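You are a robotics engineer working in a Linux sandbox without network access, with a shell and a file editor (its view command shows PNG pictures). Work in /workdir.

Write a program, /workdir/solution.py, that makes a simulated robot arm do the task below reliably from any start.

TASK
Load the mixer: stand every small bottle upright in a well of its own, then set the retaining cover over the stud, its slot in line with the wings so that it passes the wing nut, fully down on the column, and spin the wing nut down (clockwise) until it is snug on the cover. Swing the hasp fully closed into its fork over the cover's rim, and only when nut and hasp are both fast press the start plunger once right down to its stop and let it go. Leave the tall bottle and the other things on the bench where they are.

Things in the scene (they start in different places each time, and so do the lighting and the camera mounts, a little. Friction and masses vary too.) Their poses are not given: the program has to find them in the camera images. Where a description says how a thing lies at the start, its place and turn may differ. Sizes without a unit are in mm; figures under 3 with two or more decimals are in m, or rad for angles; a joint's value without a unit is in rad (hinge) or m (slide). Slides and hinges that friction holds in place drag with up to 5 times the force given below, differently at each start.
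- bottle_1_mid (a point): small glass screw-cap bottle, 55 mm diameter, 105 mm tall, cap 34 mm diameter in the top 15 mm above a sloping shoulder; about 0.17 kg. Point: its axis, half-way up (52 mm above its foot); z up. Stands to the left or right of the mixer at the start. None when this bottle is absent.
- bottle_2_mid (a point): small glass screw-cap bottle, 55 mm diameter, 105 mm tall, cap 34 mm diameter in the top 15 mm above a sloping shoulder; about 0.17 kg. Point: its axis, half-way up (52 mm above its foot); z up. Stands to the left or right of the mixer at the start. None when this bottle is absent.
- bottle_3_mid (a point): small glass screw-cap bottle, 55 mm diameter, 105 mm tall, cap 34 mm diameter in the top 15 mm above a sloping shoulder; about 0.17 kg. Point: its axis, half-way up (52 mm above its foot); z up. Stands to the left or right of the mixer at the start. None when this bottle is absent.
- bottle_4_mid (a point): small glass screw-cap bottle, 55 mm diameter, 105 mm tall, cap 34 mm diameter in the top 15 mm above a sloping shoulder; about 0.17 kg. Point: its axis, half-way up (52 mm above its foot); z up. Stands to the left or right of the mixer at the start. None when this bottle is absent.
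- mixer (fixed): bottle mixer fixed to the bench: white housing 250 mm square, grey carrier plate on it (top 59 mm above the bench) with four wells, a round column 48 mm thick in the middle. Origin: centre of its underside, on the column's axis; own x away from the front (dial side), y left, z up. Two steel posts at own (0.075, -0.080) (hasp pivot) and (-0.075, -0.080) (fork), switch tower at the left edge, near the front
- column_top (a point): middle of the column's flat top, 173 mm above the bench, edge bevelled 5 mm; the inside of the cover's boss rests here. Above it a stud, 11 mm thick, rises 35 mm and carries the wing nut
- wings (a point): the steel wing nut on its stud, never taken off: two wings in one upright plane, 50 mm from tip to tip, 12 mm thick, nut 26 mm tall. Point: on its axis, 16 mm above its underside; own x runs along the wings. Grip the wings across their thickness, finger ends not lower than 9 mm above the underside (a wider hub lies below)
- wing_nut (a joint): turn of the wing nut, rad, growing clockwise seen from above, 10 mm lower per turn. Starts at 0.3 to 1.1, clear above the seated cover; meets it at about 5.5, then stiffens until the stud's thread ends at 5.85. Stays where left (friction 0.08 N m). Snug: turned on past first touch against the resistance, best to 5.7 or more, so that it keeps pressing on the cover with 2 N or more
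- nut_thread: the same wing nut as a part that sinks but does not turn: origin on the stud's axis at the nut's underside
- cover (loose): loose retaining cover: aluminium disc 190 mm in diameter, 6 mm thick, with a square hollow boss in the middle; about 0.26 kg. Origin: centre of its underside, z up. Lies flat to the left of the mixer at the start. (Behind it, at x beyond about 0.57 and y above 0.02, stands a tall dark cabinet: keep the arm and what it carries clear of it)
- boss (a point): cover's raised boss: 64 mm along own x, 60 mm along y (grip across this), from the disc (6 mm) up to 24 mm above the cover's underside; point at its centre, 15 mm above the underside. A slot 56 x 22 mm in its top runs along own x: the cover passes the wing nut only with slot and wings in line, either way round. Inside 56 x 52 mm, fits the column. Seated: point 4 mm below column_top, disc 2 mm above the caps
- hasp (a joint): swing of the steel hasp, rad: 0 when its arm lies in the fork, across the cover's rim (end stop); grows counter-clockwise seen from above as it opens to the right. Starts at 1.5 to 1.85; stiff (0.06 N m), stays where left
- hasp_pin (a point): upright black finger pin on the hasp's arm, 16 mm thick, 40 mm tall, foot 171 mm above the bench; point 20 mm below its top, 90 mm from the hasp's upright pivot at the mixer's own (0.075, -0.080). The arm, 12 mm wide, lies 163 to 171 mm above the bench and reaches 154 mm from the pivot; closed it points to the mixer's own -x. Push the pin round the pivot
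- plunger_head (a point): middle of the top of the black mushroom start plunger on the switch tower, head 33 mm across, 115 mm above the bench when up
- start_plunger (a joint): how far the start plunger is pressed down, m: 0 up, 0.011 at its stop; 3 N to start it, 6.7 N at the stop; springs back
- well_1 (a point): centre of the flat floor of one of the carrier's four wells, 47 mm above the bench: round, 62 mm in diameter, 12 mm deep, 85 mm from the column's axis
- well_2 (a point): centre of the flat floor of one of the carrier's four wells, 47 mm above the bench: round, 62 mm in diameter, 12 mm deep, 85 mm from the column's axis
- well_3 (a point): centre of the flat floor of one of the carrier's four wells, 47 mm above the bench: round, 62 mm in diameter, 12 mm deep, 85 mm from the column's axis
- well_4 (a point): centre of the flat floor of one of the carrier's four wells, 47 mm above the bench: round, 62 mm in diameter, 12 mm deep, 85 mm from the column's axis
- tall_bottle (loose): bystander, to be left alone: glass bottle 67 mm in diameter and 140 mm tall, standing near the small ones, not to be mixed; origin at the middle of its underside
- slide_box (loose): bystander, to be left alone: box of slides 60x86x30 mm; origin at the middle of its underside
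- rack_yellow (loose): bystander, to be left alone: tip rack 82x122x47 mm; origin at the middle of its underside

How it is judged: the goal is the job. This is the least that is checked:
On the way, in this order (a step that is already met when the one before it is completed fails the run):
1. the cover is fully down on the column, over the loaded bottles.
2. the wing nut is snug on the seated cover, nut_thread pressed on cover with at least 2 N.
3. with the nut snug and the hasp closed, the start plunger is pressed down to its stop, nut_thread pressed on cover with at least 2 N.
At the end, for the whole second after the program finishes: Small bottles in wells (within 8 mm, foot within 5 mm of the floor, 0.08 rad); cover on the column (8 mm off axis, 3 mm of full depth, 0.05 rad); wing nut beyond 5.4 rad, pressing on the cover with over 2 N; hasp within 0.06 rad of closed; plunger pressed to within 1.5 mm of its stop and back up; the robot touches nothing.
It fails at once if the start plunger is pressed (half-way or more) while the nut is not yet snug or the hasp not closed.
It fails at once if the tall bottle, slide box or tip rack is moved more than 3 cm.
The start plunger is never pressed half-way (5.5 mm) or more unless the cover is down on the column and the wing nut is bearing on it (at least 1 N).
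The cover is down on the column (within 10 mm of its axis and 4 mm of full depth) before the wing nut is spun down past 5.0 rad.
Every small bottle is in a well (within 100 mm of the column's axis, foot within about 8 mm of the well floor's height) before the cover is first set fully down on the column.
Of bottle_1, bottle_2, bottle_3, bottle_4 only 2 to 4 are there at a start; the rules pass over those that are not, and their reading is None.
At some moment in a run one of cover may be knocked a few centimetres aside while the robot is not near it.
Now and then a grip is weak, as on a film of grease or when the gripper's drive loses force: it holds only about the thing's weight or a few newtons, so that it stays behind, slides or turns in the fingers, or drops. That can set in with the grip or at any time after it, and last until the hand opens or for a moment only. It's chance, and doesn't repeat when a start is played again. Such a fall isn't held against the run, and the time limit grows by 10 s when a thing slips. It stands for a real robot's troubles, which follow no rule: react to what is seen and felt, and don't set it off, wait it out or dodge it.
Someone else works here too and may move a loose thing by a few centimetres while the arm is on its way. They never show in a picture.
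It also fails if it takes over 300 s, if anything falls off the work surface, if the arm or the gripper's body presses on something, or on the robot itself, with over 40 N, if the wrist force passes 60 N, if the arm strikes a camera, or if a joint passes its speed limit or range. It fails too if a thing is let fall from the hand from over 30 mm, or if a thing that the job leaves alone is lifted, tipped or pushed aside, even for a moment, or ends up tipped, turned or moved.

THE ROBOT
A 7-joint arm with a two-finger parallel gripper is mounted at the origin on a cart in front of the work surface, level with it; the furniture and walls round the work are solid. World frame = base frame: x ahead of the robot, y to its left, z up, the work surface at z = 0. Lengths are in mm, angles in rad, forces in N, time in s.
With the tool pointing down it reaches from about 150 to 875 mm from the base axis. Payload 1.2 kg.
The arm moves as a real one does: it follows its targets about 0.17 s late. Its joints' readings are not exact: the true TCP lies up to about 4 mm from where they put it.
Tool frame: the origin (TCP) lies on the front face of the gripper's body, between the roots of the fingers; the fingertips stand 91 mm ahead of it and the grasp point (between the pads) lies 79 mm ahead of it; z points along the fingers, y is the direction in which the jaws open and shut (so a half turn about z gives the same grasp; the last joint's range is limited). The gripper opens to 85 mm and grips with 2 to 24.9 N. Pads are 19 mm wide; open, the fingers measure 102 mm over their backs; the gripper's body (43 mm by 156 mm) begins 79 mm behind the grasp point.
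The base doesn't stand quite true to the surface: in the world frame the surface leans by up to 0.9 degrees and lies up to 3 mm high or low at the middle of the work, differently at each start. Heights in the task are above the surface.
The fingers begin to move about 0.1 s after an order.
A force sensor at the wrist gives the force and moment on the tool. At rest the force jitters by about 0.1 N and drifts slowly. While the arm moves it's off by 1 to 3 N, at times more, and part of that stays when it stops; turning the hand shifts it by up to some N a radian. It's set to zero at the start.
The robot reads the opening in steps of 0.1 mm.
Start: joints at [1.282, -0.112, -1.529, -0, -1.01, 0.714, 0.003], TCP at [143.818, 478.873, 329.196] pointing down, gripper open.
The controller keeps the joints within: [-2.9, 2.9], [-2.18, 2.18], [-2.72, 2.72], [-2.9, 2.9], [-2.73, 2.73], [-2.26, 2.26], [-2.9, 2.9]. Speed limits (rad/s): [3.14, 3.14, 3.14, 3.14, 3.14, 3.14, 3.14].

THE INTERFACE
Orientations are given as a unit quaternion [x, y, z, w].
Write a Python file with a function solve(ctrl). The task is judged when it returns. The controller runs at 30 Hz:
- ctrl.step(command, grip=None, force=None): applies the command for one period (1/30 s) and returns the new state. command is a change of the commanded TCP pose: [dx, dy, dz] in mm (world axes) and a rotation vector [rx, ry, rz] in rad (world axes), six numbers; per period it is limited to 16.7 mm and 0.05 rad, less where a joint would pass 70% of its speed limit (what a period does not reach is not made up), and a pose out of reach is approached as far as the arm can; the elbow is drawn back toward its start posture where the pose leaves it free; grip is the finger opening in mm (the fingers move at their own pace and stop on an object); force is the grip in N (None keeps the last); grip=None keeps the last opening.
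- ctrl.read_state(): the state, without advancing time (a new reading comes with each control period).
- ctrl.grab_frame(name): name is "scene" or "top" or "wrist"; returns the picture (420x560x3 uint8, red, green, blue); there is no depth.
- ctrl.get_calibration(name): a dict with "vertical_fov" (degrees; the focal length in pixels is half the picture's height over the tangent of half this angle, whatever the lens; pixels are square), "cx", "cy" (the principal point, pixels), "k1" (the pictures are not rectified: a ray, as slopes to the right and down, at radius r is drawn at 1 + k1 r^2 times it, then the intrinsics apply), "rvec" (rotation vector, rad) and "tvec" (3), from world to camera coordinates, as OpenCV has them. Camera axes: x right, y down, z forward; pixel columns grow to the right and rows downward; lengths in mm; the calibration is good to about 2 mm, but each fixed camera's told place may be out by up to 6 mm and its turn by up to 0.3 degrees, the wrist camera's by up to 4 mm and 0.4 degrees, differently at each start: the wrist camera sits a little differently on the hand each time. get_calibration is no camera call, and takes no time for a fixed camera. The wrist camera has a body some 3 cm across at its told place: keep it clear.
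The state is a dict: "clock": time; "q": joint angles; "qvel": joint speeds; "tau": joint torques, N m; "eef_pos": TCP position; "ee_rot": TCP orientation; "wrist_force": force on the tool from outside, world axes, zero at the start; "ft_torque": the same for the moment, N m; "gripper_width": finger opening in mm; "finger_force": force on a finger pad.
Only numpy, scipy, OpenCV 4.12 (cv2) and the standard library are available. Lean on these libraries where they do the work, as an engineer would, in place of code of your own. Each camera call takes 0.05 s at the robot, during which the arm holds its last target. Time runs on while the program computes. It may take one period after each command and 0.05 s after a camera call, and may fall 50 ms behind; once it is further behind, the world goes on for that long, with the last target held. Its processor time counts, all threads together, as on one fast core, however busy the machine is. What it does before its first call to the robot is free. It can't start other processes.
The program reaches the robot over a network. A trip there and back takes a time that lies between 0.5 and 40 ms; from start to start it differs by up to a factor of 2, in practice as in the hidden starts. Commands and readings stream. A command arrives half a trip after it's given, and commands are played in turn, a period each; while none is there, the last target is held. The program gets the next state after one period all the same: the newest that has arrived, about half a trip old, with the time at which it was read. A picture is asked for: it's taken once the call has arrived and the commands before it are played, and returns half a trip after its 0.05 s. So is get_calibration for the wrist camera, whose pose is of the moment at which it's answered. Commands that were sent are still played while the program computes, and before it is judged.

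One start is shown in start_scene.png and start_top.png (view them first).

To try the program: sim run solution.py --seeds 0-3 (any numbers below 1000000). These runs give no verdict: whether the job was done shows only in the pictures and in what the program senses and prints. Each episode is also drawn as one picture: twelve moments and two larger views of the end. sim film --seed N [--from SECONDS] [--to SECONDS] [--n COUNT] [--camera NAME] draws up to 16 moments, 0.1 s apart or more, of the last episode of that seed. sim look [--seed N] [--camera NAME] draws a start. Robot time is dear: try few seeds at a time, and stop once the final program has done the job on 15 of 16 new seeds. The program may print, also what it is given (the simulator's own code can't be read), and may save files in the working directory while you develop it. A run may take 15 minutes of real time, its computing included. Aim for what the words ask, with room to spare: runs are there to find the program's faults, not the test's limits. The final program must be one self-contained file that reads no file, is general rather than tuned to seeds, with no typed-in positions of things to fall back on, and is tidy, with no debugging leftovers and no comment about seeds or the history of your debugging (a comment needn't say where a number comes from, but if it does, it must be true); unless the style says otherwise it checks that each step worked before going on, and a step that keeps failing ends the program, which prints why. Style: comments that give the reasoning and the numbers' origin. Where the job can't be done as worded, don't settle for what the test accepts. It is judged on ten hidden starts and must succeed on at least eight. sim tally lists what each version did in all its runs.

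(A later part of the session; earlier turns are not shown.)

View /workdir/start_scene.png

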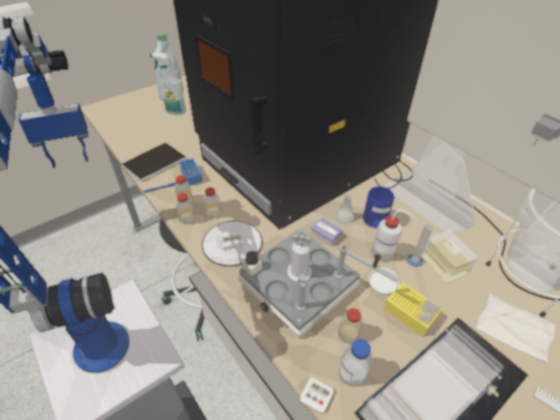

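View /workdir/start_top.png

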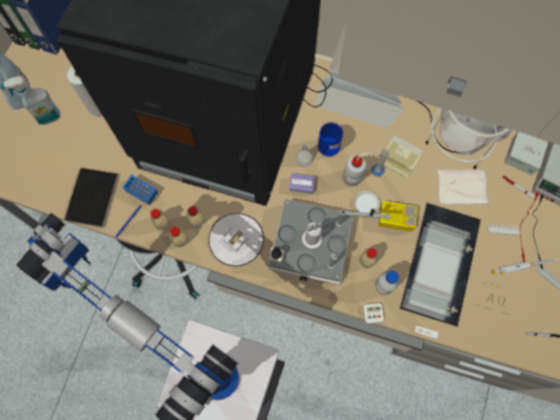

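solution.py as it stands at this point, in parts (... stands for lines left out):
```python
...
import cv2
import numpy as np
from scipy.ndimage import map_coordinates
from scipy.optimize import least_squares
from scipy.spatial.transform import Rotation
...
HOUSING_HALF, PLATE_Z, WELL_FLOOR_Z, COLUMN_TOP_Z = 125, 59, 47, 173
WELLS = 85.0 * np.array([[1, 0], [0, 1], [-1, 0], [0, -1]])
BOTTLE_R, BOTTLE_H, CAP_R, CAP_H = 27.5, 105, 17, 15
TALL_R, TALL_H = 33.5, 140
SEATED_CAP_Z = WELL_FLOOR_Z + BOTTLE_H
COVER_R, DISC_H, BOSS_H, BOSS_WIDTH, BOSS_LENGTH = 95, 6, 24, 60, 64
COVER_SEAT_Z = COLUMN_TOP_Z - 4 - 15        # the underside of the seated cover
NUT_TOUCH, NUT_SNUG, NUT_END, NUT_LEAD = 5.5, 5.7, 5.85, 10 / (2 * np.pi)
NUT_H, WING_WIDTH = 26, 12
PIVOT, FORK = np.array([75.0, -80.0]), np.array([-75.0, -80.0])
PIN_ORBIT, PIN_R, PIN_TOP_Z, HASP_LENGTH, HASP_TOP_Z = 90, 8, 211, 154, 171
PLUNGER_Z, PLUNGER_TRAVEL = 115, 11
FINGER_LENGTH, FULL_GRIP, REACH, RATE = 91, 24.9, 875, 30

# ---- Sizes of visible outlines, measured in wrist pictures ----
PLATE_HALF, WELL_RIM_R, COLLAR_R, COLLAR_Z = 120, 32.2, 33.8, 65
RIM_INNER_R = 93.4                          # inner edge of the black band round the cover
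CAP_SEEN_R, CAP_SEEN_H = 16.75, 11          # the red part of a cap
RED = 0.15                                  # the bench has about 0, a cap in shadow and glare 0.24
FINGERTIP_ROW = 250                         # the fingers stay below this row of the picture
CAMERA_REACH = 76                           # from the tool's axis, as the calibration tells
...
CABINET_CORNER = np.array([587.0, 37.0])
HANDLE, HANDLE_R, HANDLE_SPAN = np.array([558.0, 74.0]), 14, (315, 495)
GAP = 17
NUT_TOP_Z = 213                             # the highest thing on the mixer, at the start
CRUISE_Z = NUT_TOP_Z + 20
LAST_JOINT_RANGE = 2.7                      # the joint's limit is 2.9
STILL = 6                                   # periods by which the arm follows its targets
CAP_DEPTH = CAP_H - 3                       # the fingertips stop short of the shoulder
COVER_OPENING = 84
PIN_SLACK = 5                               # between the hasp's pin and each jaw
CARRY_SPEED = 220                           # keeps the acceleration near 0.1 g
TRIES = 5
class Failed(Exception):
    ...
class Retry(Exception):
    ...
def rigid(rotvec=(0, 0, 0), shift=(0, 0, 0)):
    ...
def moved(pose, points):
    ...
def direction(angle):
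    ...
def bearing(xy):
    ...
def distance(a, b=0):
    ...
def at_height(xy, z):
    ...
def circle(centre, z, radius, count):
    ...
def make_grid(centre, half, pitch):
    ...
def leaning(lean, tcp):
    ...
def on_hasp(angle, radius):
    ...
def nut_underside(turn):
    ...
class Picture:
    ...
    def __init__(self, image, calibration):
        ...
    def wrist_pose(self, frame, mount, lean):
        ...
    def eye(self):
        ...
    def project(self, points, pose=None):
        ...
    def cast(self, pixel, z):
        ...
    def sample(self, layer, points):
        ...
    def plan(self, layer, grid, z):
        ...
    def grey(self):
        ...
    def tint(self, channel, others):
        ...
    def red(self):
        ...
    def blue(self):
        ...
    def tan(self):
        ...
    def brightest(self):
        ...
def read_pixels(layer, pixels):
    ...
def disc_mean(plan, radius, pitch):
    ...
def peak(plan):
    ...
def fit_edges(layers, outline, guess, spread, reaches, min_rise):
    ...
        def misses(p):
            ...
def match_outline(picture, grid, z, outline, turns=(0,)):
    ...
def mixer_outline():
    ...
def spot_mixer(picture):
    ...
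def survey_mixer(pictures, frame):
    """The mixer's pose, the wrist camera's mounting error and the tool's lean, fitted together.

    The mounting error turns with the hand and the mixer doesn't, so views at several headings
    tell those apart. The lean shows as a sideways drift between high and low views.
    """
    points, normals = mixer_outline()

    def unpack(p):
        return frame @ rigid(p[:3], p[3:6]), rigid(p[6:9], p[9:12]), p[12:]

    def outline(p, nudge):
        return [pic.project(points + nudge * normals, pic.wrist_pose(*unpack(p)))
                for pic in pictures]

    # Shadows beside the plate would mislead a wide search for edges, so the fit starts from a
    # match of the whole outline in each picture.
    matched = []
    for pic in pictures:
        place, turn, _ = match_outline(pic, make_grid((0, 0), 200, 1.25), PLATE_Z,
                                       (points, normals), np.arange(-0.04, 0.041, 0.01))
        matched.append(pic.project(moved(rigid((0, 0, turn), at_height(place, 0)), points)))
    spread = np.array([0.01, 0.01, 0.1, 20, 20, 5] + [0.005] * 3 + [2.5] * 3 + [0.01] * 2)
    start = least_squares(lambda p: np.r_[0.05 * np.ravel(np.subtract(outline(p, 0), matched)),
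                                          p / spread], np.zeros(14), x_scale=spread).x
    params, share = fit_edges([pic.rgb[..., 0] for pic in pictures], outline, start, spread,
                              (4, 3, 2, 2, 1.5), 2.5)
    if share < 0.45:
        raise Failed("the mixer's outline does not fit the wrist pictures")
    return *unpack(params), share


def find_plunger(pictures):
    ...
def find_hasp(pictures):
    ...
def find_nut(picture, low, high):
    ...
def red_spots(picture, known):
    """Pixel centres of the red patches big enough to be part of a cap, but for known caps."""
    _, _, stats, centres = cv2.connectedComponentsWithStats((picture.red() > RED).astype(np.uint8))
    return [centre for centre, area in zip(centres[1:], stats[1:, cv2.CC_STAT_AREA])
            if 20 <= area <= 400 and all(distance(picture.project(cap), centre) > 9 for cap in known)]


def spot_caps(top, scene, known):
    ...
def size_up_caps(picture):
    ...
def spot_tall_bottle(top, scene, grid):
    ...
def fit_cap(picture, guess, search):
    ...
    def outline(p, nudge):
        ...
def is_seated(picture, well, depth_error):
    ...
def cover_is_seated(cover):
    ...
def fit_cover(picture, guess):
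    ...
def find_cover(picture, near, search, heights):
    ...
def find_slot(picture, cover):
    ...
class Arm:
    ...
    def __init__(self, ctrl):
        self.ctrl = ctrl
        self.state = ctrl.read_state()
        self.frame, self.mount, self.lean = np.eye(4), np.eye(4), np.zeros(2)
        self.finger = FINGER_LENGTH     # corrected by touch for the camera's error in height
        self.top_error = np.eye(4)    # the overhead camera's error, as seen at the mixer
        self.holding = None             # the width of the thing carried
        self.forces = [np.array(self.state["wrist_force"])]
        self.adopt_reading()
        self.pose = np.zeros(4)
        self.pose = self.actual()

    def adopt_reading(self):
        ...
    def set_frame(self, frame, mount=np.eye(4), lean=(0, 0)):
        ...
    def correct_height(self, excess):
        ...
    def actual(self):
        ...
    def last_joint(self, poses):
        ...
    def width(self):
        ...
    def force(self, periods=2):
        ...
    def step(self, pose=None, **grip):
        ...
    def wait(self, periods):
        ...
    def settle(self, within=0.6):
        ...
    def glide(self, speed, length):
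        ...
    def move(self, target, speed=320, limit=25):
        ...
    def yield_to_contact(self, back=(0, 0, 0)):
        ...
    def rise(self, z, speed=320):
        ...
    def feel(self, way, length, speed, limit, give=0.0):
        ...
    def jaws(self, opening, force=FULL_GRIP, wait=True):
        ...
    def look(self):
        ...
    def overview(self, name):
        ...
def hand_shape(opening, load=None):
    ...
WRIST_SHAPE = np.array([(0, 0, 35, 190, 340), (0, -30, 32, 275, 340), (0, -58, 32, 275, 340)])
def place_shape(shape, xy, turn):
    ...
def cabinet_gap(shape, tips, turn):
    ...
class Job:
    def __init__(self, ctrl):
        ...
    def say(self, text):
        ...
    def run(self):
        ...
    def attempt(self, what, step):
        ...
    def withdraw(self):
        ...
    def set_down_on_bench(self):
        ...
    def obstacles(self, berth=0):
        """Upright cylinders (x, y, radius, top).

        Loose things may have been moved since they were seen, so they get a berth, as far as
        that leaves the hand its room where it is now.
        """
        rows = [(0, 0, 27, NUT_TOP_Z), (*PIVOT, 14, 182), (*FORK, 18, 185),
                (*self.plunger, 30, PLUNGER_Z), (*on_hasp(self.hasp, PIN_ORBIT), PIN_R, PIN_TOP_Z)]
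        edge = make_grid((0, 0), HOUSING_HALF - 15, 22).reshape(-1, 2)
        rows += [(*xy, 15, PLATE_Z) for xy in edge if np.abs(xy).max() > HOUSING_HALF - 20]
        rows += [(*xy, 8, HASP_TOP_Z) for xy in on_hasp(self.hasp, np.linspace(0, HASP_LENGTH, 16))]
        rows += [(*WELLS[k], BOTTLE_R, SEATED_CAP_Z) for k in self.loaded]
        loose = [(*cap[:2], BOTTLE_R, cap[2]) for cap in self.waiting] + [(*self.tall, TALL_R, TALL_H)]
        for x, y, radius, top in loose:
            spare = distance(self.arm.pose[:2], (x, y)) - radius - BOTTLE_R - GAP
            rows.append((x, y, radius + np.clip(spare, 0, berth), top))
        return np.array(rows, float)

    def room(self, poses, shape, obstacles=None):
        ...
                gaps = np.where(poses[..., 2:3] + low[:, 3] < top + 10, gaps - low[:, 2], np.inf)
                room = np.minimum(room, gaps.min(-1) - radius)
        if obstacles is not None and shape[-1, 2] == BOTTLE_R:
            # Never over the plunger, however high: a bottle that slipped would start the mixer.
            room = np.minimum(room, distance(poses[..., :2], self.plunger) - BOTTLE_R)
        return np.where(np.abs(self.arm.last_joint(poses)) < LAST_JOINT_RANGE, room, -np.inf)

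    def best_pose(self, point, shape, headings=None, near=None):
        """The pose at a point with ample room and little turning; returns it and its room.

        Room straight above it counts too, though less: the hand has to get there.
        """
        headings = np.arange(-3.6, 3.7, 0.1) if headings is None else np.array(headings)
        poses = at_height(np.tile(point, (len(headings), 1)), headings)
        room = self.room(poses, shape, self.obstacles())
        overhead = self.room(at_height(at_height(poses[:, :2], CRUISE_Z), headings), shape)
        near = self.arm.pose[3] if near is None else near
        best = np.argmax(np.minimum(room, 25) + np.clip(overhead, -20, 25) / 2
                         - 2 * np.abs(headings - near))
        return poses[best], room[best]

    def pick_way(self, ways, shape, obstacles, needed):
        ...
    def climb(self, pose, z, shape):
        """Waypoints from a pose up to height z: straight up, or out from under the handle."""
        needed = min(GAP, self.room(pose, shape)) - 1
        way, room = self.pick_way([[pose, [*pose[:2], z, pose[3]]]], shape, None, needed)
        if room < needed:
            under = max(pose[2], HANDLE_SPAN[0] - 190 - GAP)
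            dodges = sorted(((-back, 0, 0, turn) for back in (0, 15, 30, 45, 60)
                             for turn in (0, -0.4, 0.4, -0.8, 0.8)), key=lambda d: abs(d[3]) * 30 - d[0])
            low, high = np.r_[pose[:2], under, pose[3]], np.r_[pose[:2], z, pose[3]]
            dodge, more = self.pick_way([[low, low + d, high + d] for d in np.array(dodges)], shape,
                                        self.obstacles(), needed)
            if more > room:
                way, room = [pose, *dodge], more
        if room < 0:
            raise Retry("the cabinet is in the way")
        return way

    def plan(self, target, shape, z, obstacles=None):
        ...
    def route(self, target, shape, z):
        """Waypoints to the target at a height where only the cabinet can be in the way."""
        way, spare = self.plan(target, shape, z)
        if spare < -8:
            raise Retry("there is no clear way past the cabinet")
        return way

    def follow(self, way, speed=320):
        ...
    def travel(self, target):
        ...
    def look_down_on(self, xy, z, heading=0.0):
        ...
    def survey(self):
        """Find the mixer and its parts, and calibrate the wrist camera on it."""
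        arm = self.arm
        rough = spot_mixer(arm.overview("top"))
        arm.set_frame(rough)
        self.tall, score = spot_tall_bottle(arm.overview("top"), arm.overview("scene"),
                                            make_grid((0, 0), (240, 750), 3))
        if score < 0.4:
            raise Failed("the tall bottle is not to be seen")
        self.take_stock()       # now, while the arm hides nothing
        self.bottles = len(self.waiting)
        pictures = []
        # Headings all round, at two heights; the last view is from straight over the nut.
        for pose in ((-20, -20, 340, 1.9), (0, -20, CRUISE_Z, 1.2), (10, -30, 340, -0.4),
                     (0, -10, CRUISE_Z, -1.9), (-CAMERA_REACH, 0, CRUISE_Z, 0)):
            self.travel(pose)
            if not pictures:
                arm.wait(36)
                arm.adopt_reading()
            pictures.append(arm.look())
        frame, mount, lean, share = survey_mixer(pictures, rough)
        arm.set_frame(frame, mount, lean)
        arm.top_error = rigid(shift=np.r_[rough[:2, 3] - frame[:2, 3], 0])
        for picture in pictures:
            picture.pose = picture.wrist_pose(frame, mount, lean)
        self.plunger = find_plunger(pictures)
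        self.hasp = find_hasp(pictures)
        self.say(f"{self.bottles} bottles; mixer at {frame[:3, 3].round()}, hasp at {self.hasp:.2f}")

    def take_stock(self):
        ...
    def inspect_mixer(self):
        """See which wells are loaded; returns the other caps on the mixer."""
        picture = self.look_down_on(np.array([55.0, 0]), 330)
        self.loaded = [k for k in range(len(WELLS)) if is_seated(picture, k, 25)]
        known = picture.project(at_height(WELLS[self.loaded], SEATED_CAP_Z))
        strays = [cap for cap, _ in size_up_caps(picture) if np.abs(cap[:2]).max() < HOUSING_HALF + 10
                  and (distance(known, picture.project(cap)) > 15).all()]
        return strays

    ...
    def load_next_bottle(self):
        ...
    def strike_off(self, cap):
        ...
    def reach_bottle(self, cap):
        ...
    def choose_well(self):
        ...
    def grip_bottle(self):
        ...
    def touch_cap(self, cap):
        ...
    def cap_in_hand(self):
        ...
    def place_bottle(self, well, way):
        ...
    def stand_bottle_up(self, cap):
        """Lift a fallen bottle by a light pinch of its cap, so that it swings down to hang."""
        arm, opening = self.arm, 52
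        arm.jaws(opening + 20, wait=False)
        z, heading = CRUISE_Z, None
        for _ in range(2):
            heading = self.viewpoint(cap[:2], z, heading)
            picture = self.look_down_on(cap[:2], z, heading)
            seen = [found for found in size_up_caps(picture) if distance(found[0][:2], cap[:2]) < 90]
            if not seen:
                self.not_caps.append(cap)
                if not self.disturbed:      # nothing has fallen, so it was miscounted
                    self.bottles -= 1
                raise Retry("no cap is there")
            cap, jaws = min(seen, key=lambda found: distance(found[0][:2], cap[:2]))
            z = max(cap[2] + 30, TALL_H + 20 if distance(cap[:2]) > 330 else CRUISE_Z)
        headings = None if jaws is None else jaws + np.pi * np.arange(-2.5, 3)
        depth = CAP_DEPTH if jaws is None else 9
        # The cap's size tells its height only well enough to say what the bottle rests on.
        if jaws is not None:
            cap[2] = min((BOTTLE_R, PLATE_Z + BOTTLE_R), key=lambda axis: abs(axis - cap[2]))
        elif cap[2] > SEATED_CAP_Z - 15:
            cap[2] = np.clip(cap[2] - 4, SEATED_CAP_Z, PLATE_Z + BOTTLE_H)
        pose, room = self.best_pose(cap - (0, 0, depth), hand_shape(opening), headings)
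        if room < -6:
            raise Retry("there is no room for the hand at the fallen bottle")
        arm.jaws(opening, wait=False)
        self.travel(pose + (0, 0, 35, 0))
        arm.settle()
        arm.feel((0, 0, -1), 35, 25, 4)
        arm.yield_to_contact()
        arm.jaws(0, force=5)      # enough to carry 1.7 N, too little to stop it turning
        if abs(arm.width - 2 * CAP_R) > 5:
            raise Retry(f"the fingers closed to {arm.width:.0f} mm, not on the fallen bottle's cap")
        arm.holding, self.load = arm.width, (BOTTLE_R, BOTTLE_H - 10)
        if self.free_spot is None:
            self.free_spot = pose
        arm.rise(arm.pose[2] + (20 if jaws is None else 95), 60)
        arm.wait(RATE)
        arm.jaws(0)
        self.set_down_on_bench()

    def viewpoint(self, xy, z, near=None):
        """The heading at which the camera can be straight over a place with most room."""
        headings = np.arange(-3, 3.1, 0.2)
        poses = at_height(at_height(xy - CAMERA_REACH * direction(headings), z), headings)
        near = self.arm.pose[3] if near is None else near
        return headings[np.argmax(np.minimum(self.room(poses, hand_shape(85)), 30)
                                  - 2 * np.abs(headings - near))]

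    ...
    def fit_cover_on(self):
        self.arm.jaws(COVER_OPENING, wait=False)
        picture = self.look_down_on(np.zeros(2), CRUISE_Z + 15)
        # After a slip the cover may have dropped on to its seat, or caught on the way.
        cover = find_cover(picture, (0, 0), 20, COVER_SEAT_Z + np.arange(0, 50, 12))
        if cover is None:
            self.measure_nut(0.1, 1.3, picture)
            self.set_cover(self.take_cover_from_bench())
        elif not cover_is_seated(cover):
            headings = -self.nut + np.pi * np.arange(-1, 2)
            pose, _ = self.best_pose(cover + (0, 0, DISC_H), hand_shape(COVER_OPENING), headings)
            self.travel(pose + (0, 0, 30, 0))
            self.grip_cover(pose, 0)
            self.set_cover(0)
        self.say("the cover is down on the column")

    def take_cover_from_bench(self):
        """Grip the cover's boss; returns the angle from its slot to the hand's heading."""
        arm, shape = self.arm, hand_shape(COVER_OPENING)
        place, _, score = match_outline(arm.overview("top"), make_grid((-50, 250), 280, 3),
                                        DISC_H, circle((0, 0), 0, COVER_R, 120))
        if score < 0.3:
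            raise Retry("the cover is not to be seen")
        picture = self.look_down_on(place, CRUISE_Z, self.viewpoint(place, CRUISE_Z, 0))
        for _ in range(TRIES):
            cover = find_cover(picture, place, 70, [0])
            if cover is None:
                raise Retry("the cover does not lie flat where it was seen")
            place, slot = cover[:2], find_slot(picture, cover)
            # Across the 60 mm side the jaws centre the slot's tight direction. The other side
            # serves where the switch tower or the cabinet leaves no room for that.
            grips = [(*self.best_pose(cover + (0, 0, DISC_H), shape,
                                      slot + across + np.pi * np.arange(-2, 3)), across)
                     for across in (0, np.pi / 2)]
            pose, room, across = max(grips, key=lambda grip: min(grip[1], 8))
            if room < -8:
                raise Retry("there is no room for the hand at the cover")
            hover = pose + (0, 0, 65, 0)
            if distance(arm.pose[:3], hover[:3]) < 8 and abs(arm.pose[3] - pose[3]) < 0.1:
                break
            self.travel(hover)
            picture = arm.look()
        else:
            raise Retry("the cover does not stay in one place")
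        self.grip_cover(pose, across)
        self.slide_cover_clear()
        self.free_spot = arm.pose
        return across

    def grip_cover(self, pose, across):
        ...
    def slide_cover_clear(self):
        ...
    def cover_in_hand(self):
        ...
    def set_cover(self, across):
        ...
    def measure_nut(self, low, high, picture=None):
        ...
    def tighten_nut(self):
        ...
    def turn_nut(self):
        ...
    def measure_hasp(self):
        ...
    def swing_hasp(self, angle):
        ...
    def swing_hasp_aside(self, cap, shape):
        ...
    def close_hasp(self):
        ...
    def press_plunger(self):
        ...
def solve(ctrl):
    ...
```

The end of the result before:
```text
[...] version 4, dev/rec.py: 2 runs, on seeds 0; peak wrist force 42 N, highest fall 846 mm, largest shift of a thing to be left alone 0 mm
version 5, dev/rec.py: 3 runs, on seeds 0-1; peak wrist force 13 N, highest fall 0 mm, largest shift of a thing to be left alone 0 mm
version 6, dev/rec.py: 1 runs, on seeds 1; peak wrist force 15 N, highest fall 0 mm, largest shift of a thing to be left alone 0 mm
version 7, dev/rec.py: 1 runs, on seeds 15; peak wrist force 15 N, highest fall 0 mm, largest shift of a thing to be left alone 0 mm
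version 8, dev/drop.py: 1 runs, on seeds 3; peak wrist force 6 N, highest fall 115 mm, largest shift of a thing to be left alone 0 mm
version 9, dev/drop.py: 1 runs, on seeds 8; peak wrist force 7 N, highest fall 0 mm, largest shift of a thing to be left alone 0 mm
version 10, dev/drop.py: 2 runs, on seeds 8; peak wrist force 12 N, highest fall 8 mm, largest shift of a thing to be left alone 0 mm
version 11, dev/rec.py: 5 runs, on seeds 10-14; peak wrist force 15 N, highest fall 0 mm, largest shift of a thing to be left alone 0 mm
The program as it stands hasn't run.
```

```bash
cd /workdir/dev && cat ed.py; cd /workdir; cp solution.py dev/pre_tidy.py; python3 - <<'EOF'
p='/workdir/solution.py'
s=open(p).read()
def rep(a,b):
    global s
    assert s.count(a)==1,(s.count(a),a)
    s=s.replace(a,b)
rep("NUT_H, WING_WIDTH = 26, 12\n","WING_WIDTH = 12\n")
rep("    return *unpack(params), share\n","    return unpack(params)\n")
rep("frame, mount, lean, share = survey_mixer","frame, mount, lean = survey_mixer")
rep("""            if 20 <= area <= 400 and all(distance(picture.project(cap), centre) > 9 for cap in known)]
""","""            if 20 <= area <= 400 and (distance(picture.project(known), centre) > 9).all()]
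""")
rep("self.top_error = np.eye(4)    #","self.top_error = np.eye(4)      #")
rep("""        loose = [(*cap[:2], BOTTLE_R, cap[2]) for cap in self.waiting] + [(*self.tall, TALL_R, TALL_H)]
        for x, y, radius, top in loose:
""","""        small = [(*cap[:2], BOTTLE_R, cap[2]) for cap in self.waiting]
        for x, y, radius, top in [*small, (*self.tall, TALL_R, TALL_H)]:
""")
rep("def best_pose(self, point, shape, headings=None, near=None):","def best_pose(self, point, shape, headings=None):")
rep("""        near = self.arm.pose[3] if near is None else near
        best = np.argmax(np.minimum(room, 25) + np.clip(overhead, -20, 25) / 2
                         - 2 * np.abs(headings - near))
""","""        best = np.argmax(np.minimum(room, 25) + np.clip(overhead, -20, 25) / 2
                         - 2 * np.abs(headings - self.arm.pose[3]))
""")
rep("""                             for turn in (0, -0.4, 0.4, -0.8, 0.8)), key=lambda d: abs(d[3]) * 30 - d[0])
""","""                             for turn in (0, -0.4, 0.4, -0.8, 0.8)),
                            key=lambda dodge: abs(dodge[3]) * 30 - dodge[0])
""")
rep("""        self.say(f"{self.bottles} bottles; mixer at {frame[:3, 3].round()}, hasp at {self.hasp:.2f}")
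""","""        self.say(f"{self.bottles} bottles, mixer at {frame[:2, 3].round()}, hasp {self.hasp:.2f}")
""")
rep("""        strays = [cap for cap, _ in size_up_caps(picture) if np.abs(cap[:2]).max() < HOUSING_HALF + 10
                  and (distance(known, picture.project(cap)) > 15).all()]
        return strays
""","""        return [cap for cap, _ in size_up_caps(picture)
                if np.abs(cap[:2]).max() < HOUSING_HALF + 10
                and (distance(known, picture.project(cap)) > 15).all()]
""")
rep("""            seen = [found for found in size_up_caps(picture) if distance(found[0][:2], cap[:2]) < 90]
""","""            seen = [found for found in size_up_caps(picture)
                    if distance(found[0][:2], cap[:2]) < 90]
""")
rep("""        if room < 0:
            raise Retry("the cabinet is in the way")""","""        if room < -SQUEEZE:
            raise Retry("the cabinet is in the way")""")
rep("""        if spare < -8:
""","""        if spare < -SQUEEZE:
""")
rep("""            if room < -8:
                raise Retry("there is no room for the hand at the cover")""","""            if room < -SQUEEZE:
                raise Retry("there is no room for the hand at the cover")""")
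rep("GAP = 17\n","GAP = 17\nSQUEEZE = 8                                 # the shapes are drawn large: overlap allowed at need\n")
rep("""        # After a slip the cover may have dropped on to its seat, or caught on the way.
        cover = find_cover(picture, (0, 0), 20, COVER_SEAT_Z + np.arange(0, 50, 12))
        if cover is None:
            self.measure_nut(0.1, 1.3, picture)
""","""        if self.nut is None:
            self.measure_nut(0.1, 1.3, picture)
            cover = None
        else:   # After a slip the cover may have dropped on to its seat, or caught on the way.
            cover = find_cover(picture, (0, 0), 20, COVER_SEAT_Z + np.arange(0, 50, 12))
            if cover is None:
                self.measure_nut(0.1, 1.3, picture)
        if cover is None:
""") if False else None
rep("""        cover = find_cover(picture, (0, 0), 20, COVER_SEAT_Z + np.arange(0, 50, 12))
        if cover is None:
""","""        heights, first_try = COVER_SEAT_Z + np.arange(0, 50, 12), self.nut is None
        cover = None if first_try else find_cover(picture, (0, 0), 20, heights)
        if cover is None:
""")
open(p,'w').write(s)
EOF
awk 'length>100{print FILENAME": "FNR": "length}' solution.py; python3 -m pyflakes solution.py 2>&1 | head; python3 -c "
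import solution as S, numpy as np
print(S.at_height(S.WELLS[[]],1).shape)"; for n in $(grep -oE '^[A-Z_, ]+ =' solution.py | tr -d '=,'); do c=$(grep -cw $n solution.py); [ $c -lt 2 ] && echo unused $n; done
```

```text
s=open('/workdir/solution.py').read()
def rep(a,b):
    global s
    assert s.count(a)==1,(s.count(a),a); s=s.replace(a,b)
def between(a,b,new):
    global s
    assert s.count(a)==1,(s.count(a),a)
    i=s.index(a);j=s.index(b,i);s=s[:i]+new+s[j:]
def save(): open('/workdir/solution.py','w').write(s)
(0, 3)
```

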